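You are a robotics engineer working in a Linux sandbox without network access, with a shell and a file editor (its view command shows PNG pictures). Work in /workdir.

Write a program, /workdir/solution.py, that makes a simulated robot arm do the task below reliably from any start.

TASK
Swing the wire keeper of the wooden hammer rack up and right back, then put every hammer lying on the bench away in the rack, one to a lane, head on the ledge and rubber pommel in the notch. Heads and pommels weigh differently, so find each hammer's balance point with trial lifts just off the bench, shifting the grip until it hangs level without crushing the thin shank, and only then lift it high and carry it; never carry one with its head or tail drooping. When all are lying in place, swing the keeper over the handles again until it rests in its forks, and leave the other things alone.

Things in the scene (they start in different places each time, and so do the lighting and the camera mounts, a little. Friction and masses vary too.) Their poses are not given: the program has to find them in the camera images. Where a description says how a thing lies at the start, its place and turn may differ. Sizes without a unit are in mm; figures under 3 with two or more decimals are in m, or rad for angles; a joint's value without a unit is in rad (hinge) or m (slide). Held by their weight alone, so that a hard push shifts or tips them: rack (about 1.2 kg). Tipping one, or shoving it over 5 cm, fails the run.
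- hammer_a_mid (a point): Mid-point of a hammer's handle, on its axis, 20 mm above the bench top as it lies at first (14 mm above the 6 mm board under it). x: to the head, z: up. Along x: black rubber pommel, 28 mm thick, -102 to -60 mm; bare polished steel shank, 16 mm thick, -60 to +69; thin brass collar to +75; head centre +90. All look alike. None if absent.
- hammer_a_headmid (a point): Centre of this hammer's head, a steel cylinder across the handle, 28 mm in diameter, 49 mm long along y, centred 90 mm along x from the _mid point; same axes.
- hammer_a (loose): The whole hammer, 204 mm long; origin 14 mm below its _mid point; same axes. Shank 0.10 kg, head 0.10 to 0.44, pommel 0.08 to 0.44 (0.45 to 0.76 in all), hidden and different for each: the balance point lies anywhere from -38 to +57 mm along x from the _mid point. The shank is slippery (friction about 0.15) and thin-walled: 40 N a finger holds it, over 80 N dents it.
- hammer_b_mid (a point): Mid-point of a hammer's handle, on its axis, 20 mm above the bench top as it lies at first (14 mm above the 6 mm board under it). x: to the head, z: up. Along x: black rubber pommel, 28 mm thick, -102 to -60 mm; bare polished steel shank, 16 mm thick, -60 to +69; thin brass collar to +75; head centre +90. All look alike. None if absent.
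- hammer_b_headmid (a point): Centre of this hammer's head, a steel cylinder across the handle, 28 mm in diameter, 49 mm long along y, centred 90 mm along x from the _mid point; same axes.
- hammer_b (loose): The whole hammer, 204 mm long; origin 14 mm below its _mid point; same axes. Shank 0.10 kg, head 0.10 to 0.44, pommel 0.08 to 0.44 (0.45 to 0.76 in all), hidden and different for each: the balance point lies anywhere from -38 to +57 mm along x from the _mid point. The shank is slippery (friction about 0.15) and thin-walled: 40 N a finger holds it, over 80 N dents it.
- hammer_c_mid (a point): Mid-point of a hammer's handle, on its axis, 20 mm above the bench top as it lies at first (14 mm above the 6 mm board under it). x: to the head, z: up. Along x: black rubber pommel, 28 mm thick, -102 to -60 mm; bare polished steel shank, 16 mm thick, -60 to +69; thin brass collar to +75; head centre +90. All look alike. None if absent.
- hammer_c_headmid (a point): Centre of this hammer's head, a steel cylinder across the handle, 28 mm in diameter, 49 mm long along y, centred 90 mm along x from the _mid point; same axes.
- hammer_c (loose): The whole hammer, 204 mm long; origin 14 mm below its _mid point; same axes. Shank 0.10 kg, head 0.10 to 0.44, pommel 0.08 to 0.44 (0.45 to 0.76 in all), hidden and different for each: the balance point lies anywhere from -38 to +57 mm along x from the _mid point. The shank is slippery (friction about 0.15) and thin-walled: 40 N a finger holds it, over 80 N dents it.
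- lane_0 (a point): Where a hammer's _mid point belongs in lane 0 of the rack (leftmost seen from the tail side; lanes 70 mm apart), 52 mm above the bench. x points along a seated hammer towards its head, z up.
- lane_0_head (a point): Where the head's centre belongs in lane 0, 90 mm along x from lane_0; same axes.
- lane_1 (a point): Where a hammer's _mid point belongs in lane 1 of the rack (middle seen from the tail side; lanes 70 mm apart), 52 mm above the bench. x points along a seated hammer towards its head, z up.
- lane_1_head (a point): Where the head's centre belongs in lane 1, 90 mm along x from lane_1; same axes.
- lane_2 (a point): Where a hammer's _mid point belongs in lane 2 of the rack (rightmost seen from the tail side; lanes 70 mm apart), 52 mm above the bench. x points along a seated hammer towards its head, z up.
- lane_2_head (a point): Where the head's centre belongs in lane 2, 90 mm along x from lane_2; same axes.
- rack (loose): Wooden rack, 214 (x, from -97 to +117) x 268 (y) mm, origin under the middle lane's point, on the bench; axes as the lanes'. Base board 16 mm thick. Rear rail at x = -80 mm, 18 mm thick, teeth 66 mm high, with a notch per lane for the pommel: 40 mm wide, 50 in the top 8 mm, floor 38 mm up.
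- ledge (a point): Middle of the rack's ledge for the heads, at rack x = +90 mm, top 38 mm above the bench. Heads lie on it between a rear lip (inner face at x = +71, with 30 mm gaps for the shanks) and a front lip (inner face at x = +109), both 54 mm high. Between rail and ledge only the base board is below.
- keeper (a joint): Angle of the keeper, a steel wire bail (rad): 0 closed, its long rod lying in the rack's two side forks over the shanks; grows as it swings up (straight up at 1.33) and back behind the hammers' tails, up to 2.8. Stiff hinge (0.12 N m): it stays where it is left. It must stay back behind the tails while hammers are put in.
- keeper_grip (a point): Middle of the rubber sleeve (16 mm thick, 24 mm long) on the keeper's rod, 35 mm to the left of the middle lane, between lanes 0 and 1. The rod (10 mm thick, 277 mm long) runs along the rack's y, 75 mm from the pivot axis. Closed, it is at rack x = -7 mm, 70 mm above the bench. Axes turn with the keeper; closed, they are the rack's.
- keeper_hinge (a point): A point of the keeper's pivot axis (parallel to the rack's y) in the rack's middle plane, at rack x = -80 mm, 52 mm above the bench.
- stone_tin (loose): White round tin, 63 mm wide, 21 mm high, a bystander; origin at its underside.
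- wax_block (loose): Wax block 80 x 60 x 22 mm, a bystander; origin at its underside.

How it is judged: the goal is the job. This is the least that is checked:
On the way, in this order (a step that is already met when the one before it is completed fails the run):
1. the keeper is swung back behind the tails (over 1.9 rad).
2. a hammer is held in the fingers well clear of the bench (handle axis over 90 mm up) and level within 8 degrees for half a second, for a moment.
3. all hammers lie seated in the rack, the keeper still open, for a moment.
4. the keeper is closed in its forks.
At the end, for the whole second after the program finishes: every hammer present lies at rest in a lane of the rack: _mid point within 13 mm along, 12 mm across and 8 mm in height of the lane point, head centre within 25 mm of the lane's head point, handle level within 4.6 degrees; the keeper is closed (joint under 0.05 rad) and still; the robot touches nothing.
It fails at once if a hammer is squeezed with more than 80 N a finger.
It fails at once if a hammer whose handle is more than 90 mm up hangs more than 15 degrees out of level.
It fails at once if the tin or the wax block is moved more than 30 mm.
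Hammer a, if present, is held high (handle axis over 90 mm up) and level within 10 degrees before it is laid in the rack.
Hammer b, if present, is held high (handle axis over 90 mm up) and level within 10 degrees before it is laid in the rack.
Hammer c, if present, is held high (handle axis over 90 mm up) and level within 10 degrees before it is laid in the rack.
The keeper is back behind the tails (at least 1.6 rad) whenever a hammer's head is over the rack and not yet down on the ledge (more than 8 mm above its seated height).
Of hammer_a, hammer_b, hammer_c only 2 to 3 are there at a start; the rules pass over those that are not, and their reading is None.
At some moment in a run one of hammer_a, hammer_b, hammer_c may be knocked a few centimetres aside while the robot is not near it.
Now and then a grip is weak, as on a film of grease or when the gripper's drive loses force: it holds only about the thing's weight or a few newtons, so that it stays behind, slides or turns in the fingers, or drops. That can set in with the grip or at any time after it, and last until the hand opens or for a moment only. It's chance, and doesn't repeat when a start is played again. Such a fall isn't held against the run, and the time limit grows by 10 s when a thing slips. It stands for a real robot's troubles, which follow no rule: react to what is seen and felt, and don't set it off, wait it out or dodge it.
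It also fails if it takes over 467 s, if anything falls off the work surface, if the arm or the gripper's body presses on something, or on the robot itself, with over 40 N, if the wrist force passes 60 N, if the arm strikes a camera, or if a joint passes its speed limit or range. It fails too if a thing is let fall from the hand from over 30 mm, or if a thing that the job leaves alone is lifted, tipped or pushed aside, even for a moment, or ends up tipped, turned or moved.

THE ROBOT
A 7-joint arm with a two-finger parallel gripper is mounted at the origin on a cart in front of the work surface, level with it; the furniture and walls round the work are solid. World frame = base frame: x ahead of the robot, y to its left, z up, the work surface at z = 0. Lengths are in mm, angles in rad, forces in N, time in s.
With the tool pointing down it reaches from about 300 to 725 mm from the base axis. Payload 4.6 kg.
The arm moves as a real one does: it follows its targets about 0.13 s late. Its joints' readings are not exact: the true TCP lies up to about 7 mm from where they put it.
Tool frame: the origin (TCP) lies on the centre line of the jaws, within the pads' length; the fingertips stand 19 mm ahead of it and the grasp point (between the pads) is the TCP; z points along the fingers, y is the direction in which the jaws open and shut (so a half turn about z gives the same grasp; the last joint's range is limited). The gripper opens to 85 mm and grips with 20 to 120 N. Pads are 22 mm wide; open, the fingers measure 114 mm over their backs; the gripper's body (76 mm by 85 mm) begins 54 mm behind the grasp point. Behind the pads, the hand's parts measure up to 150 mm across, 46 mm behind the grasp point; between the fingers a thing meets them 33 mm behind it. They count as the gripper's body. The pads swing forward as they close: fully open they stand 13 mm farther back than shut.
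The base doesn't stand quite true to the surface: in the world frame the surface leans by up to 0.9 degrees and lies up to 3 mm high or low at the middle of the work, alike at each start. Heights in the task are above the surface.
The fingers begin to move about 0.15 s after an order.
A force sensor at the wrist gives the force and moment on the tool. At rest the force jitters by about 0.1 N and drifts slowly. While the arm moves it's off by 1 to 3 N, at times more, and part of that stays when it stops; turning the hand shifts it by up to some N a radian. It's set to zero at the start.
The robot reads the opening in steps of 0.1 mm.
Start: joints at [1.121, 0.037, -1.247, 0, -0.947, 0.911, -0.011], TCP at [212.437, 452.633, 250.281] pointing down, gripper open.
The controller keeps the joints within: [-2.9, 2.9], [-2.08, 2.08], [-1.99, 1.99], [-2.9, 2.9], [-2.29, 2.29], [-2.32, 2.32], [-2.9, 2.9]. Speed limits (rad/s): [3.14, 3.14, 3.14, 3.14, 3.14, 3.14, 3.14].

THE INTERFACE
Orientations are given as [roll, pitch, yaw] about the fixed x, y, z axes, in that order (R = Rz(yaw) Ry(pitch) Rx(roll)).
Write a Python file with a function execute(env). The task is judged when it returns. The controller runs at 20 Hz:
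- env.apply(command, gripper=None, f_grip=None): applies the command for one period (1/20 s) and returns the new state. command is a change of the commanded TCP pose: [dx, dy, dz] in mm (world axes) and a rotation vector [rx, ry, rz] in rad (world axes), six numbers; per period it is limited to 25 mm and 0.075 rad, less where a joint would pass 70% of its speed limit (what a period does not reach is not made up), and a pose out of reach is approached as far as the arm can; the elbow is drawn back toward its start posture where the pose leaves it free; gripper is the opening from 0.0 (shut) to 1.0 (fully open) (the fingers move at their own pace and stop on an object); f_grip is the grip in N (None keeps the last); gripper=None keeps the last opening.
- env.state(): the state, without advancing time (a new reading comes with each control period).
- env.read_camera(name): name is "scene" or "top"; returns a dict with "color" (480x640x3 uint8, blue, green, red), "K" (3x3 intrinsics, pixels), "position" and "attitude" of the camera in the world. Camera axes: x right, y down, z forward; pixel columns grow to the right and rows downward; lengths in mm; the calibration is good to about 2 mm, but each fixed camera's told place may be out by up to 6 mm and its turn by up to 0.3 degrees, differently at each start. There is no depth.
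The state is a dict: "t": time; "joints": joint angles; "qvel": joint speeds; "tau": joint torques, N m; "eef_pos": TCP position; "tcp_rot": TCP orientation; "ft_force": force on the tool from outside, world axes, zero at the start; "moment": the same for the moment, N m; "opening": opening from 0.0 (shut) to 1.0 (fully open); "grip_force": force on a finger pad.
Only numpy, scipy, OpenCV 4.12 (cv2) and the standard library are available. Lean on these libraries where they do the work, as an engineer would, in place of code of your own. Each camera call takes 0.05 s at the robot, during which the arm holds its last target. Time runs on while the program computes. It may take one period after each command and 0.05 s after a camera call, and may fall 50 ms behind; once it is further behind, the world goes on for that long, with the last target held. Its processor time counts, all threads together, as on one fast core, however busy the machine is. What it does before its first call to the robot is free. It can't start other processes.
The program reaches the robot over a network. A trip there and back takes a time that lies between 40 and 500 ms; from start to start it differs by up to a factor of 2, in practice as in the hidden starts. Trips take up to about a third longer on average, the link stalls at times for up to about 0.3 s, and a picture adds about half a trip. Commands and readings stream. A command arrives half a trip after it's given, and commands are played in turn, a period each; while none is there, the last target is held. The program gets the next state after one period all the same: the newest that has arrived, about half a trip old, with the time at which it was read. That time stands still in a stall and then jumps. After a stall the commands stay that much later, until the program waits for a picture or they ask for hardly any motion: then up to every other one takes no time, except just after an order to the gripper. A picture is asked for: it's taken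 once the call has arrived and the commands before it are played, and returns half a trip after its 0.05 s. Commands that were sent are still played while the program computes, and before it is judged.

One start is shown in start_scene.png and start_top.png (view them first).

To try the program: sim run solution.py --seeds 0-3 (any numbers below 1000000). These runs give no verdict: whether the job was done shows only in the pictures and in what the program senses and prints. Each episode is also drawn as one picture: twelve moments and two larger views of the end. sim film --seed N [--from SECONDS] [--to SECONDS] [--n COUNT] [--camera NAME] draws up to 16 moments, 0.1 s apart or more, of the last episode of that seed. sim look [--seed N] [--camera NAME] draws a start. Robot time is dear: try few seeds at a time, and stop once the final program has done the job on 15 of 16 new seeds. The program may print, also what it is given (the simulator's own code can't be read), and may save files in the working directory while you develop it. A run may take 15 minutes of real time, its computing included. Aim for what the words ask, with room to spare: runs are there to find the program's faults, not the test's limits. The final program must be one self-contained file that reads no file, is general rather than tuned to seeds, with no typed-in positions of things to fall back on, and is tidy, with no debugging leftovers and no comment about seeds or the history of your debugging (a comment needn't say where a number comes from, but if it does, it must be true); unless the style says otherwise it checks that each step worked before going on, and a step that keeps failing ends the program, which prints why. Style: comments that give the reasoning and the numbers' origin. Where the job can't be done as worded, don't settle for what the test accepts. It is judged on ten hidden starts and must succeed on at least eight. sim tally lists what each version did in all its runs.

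View /workdir/start_scene.png

View /workdir/start_top.png

```bash
cd /workdir; ls -la; sim --help; sim run --help; sim look --help; sim film --help; nproc; python3 -c "import scipy,numpy,cv2;print(scipy.__version__,numpy.__version__,cv2.__version__)"
```

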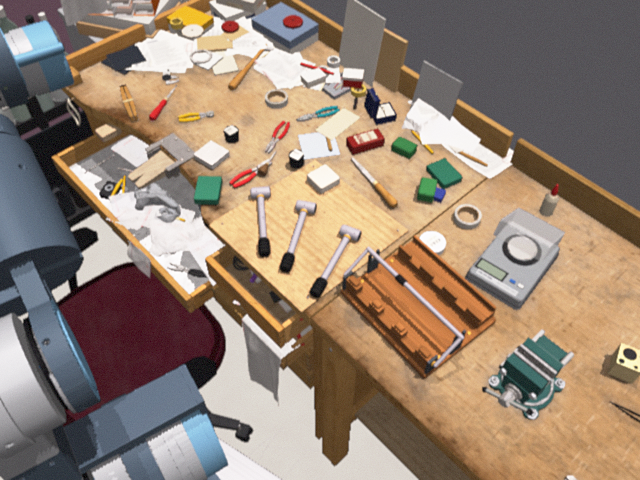

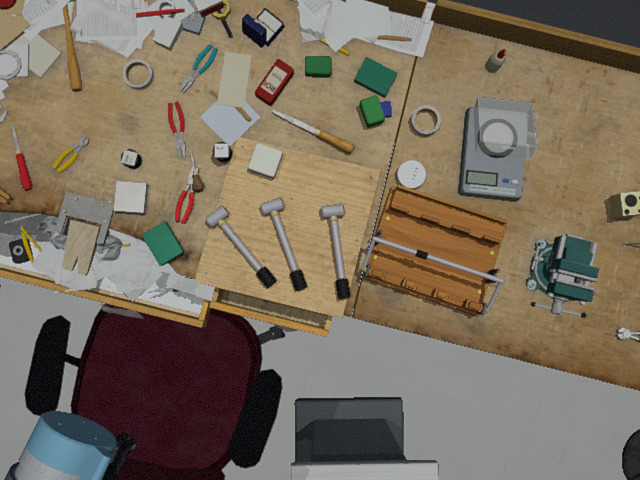

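```text
total 1092
drwxr-xr-x  3 agent agent   4096 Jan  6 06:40 .
drwxr-xr-x 23 root  root    4096 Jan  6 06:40 ..
drwxr-xr-x  2 agent agent   4096 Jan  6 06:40 pics
-rw-r--r--  1 agent agent 570542 Jan  1  1970 start_scene.png
-rw-r--r--  1 agent agent 529319 Jan  1  1970 start_top.png
usage: sim [-h] {run,look,film,tally} ...

positional arguments:
  {run,look,film,tally}

options:
  -h, --help            show this help message and exit
usage: sim run [-h] [--seeds SEEDS] [--film] program

positional arguments:
  program

options:
  -h, --help     show this help message and exit
  --seeds SEEDS
  --film
usage: sim look [-h] [--seed SEED] [--camera CAMERA]

options:
  -h, --help       show this help message and exit
  --seed SEED
  --camera CAMERA
usage: sim film [-h] [--seed SEED] [--from START] [--to STOP] [--n N]
                [--camera CAMERA]

options:
  -h, --help       show this help message and exit
  --seed SEED
  --from START
  --to STOP
  --n N
  --camera CAMERA
4
1.16.1 2.3.5 4.12.0
```

```bash
cd /workdir; mkdir -p data; cat > grab.py <<'E'
import numpy as np, pickle, time, os
def execute(env):
    s=env.state(); print(s)
    d={}
    for n in ("top","scene"):
        d[n]=[env.read_camera(n) for _ in range(3)]
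        print(n,{k:v for k,v in d[n][0].items() if k!='color'}, env.state()['t'])
    d['s']=s
    k=len(os.listdir('data'))
    pickle.dump(d,open(f'data/g{k}_{int(abs(d["top"][0]["position"][0])*1000)}.pkl','wb'))
E
time sim run grab.py --seeds 0-1; ls data pics; for i in 2 3 4 5; do sim look --seed $i --camera top; done
```

```text
seed 0: ran (4.71 s)
  peaks (forces smoothed over 0.04 s; joint_speed as a share of its limit): {'wrist_N': 0.04, 'joint_speed': 0.0}
  printed:
    {'t': 0.0, 'joints': array([ 1.12069581e+00,  3.71839009e-02, -1.24703110e+00,  5.77245295e-05,
           -9.47184057e-01,  9.10691285e-01, -1.12974926e-02]), 'qvel': array([-1.19424901e-03, -5.45991772e-04,  3.15698625e-04, -6.86485283e-05,
            3.79191226e-04,  1.92280095e-03,  1.06009048e-04]), 'tau': array([ 3.55083391e-01, -5.13147366e+01,  5.27087034e+01, -2.91727185e+00,
            6.93253720e+00,  7.80926112e-02,  2.86698983e-02]), 'eef_pos': array([212.35979973, 452.52863282, 250.10401946]), 'tcp_rot': array([-3.14153168e+00,  4.97037155e-04,  1.13197575e+00]), 'ft_force': array([0., 0., 0.]), 'moment': array([-0.00158176, -0.00102314, -0.00237922]), 'grip_force': 0.0, 'opening': 0.9997189695550351}
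    top {'K': array([[636.45498537,   0.        , 327.36470177],
           [  0.        , 636.45498537, 246.35798501],
           [  0.        ,   0.        ,   1.        ]]), 'position': array([ 498.3772115 ,   96.77685899, 1391.51806551]), 'attitude': array([-3.03349653e+00,  2.46593833e-03, -1.56812585e+00])} 1.525
    scene {'K': array([[634.3098991 ,   0.        , 330.4734349 ],
           [  0.        , 634.3098991 , 238.18560588],
           [  0.        ,   0.        ,   1.        ]]), 'position': array([-152.57221052, -377.11492996, 1147.70796314]), 'attitude': array([-2.44885392,  0.02186969, -1.06716731])} 3.2417
seed 1: ran (5.13 s)
  peaks (forces smoothed over 0.04 s; joint_speed as a share of its limit): {'wrist_N': 0.04, 'joint_speed': 0.0}
  printed:
    {'t': 0.0, 'joints': array([ 1.12069739e+00,  3.71853518e-02, -1.24703331e+00,  5.61487247e-05,
           -9.47183610e-01,  9.10695473e-01, -1.13006217e-02]), 'qvel': array([-1.01735444e-03, -9.67429054e-05,  2.62363183e-03,  9.77851061e-04,
            5.31038715e-04,  1.00458004e-03,  4.52577750e-04]), 'tau': array([ 3.59266685e-01, -5.12836089e+01,  5.27236676e+01, -2.88021783e+00,
            6.96026535e+00,  9.00478207e-02,  2.81825226e-02]), 'eef_pos': array([212.35882799, 452.52681934, 250.10227418]), 'tcp_rot': array([-3.14153311e+00,  5.04452342e-04,  1.13198002e+00]), 'ft_force': array([0., 0., 0.]), 'moment': array([ 0.00234784, -0.00537176,  0.00158929]), 'grip_force': 0.0, 'opening': 0.9997189695550351}
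    top {'K': array([[636.45498537,   0.        , 327.36470177],
           [  0.        , 636.45498537, 246.35798501],
           [  0.        ,   0.        ,   1.        ]]), 'position': array([ 498.19468667,   86.10543268, 1386.98703187]), 'attitude': array([-3.05809737e+00, -7.10962933e-04, -1.59009345e+00])} 1.7
    scene {'K': array([[634.3098991 ,   0.        , 330.4734349 ],
           [  0.        , 634.3098991 , 238.18560588],
           [  0.        ,   0.        ,   1.        ]]), 'position': array([-136.42656554, -358.74192377, 1150.60312263]), 'attitude': array([-2.4369306 ,  0.00276353, -1.04803726])} 3.6167
2 run
data:
g0_498377.pkl
g1_498194.pkl

pics:
picture: /workdir/pics/look_1.png
picture: /workdir/pics/look_2.png
picture: /workdir/pics/look_3.png
picture: /workdir/pics/look_4.png

real	0m12.530s
user	0m0.035s
sys	0m0.005s
```

```bash
cd /workdir; for i in 6 7 8 9 10; do sim look --seed $i --camera top; done; python3 -c "
import cv2,numpy as np
im=[cv2.imread(f'pics/look_{i}.png') for i in range(1,10)]
print(im[0].shape)
im=[i[90:390,150:600] for i in im]
cv2.imwrite('m.png',np.vstack([np.hstack(im[i*3:i*3+3]) for i in range(3)]))
import pickle
d=pickle.load(open('data/g0_498377.pkl','rb'))
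a=np.mean([x['color'] for x in d['top']],0).astype('u1')
cv2.imwrite('z.png',cv2.resize(a[120:350,180:540],None,fx=4,fy=4,interpolation=cv2.INTER_CUBIC))
a=np.mean([x['color'] for x in d['scene']],0).astype('u1')
cv2.imwrite('z2.png',cv2.resize(a[150:400,190:520],None,fx=4,fy=4,interpolation=cv2.INTER_CUBIC))
"
```

View /workdir/m.png

View /workdir/z.png

View /workdir/z2.png

```text
picture: /workdir/pics/look_5.png
picture: /workdir/pics/look_6.png
picture: /workdir/pics/look_7.png
picture: /workdir/pics/look_8.png
picture: /workdir/pics/look_9.png
(480, 640, 3)
```

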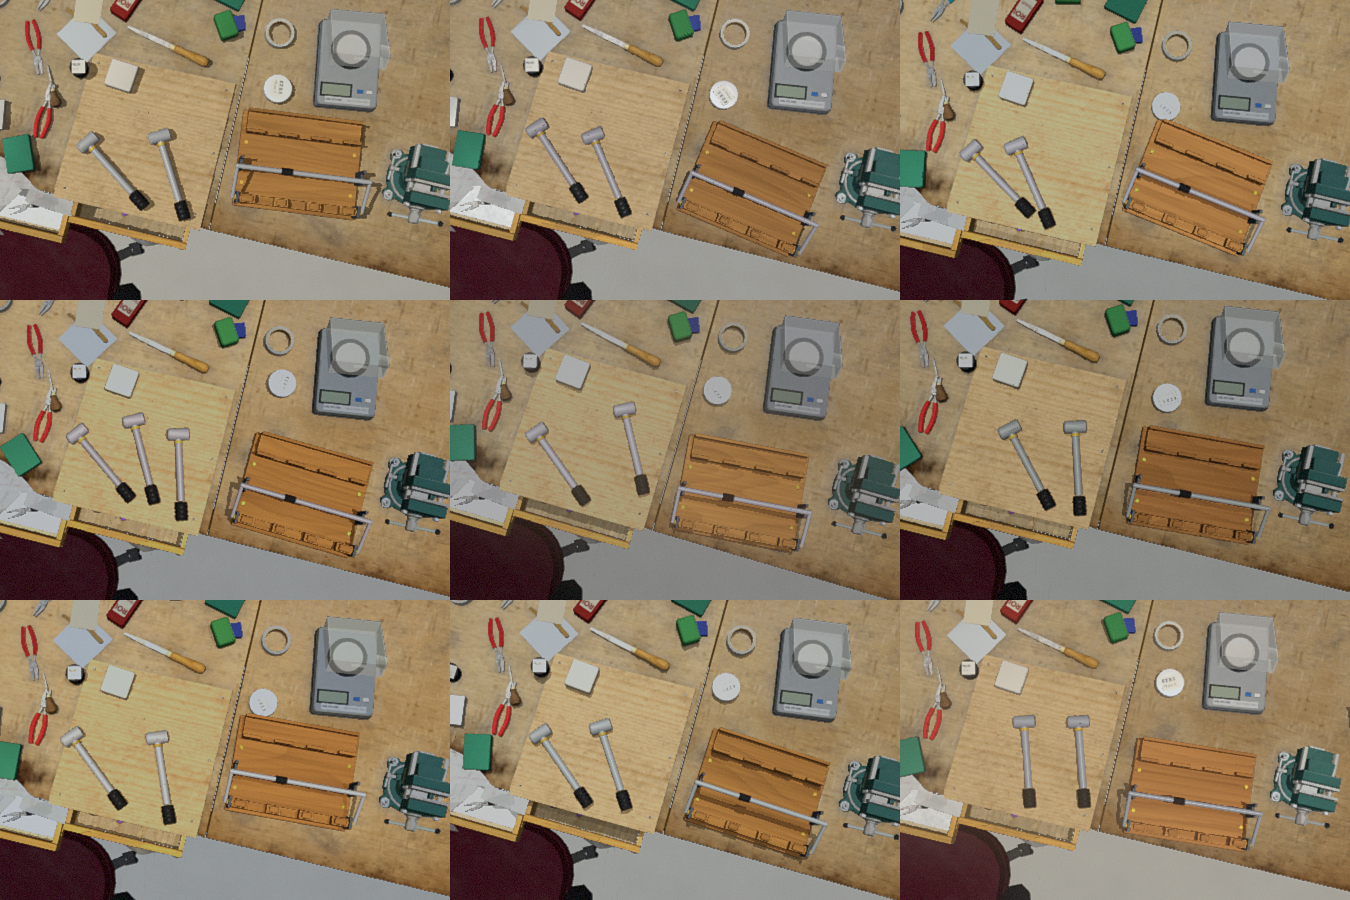

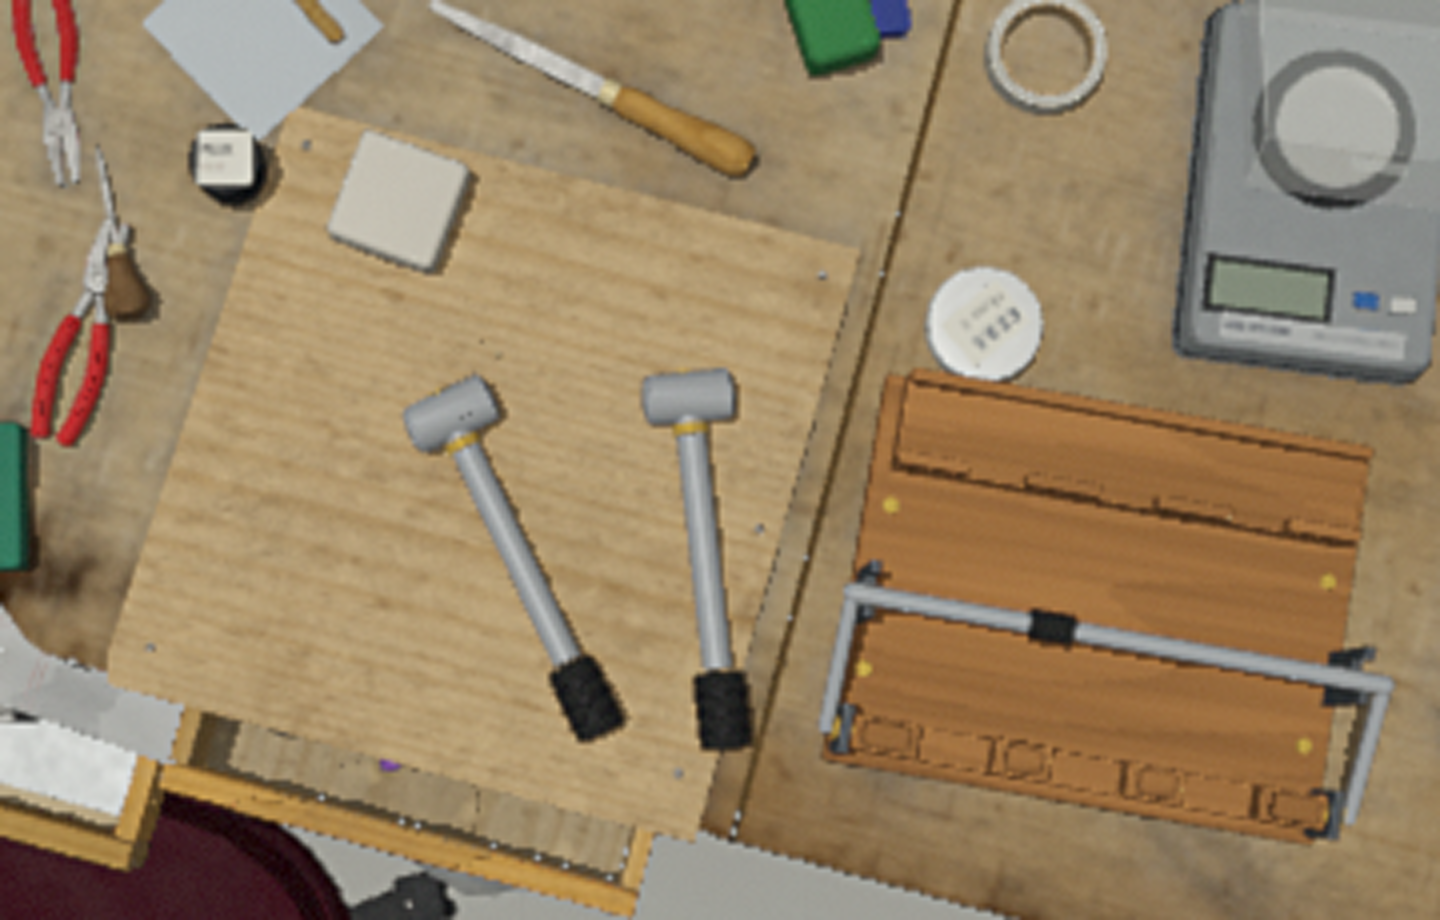

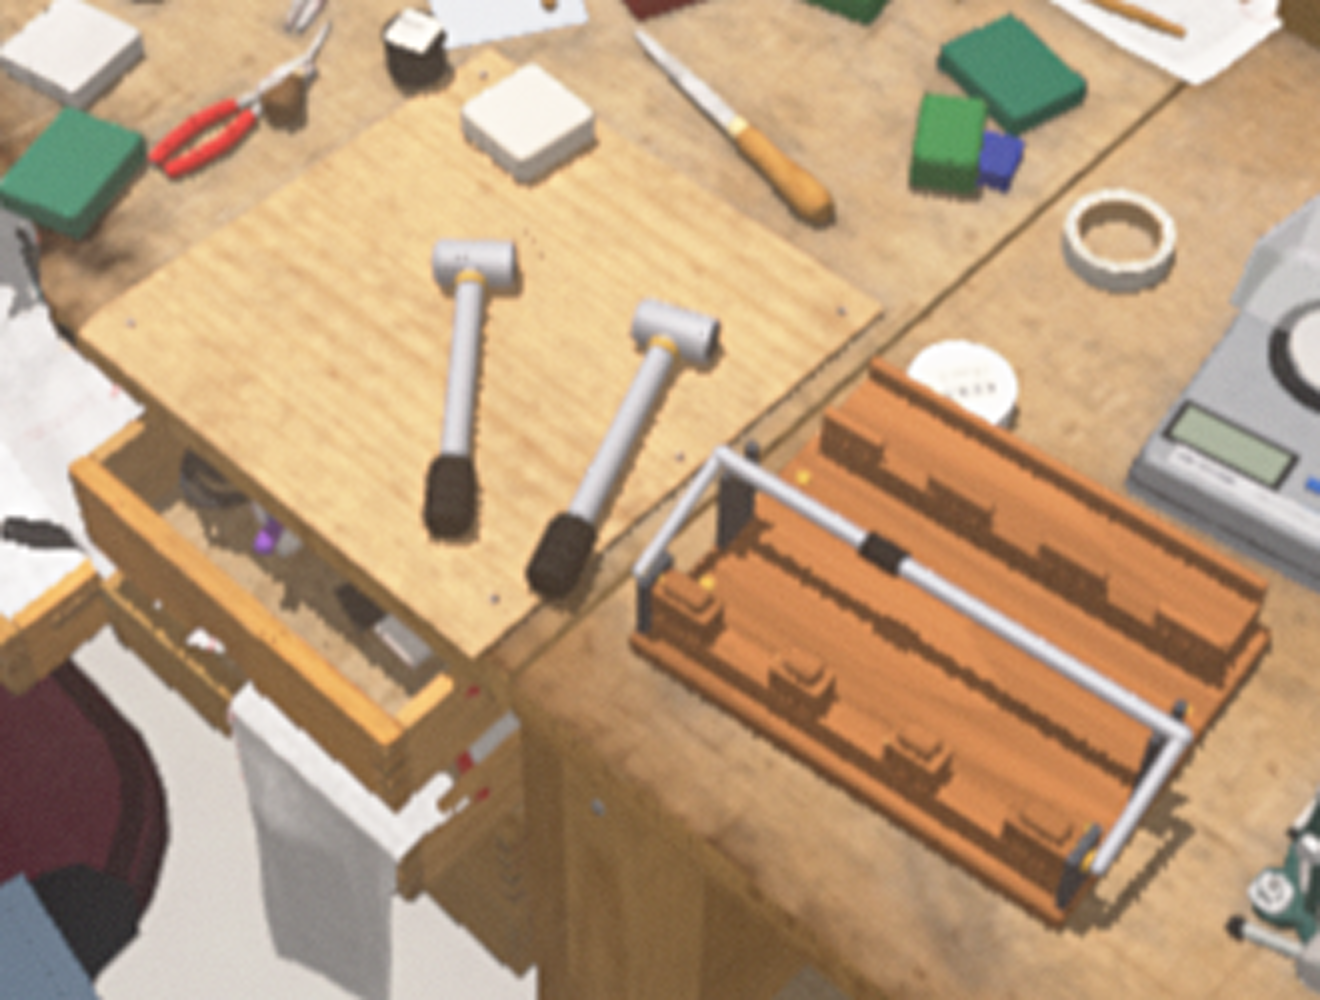

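```bash
cd /workdir; cat > grab.py <<'E'
import numpy as np, pickle, os
def execute(env):
    d={n:[env.read_camera(n)] for n in ("top","scene")}
    k=len(os.listdir('data'))
    pickle.dump(d,open(f'data/g{k}_{int(abs(d["top"][0]["position"][0])*1000)}.pkl','wb'))
E
sim run grab.py --seeds 2-9 | grep -c ran; cat > o.py <<'E'
import cv2,numpy as np,pickle,glob
from scipy.spatial.transform import Rotation as Ro
def ortho(c,z,x0=720,y0=380,H=450,W=750):
    R=Ro.from_euler('xyz',c['attitude']).as_matrix()
    A=np.array([[0,-1,x0],[-1,0,y0],[0,0,z]],float); A[:,2]-=c['position']
    return cv2.warpPerspective(c['color'],c['K']@R.T@A,(W,H),flags=cv2.INTER_CUBIC|cv2.WARP_INVERSE_MAP)
rows=[]
for f in sorted(glob.glob('data/g*'))[:3]:
    d=pickle.load(open(f,'rb'))
    rows.append(np.hstack([ortho(d[n][0],18) for n in('top','scene')]))
cv2.imwrite('m.png',np.vstack(rows))
rows=[]
for f in sorted(glob.glob('data/g*'))[4:7]:
    d=pickle.load(open(f,'rb'))
    r=[]
    for n in('top','scene'):
        o=ortho(d[n][0],18).astype(float)
        s=o.sum(2)+1
        r.append(np.clip(np.dstack([(o[...,2]-o[...,0])/s*500+50]*3),0,255))
    rows.append(np.hstack(r))
cv2.imwrite('z.png',np.vstack(rows))
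E
python3 o.py
```

View /workdir/m.png

View /workdir/z.png

```text
8
[ WARN:0@0.608] global loadsave.cpp:1063 imwrite_ Unsupported depth image for selected encoder is fallbacked to CV_8U.
```

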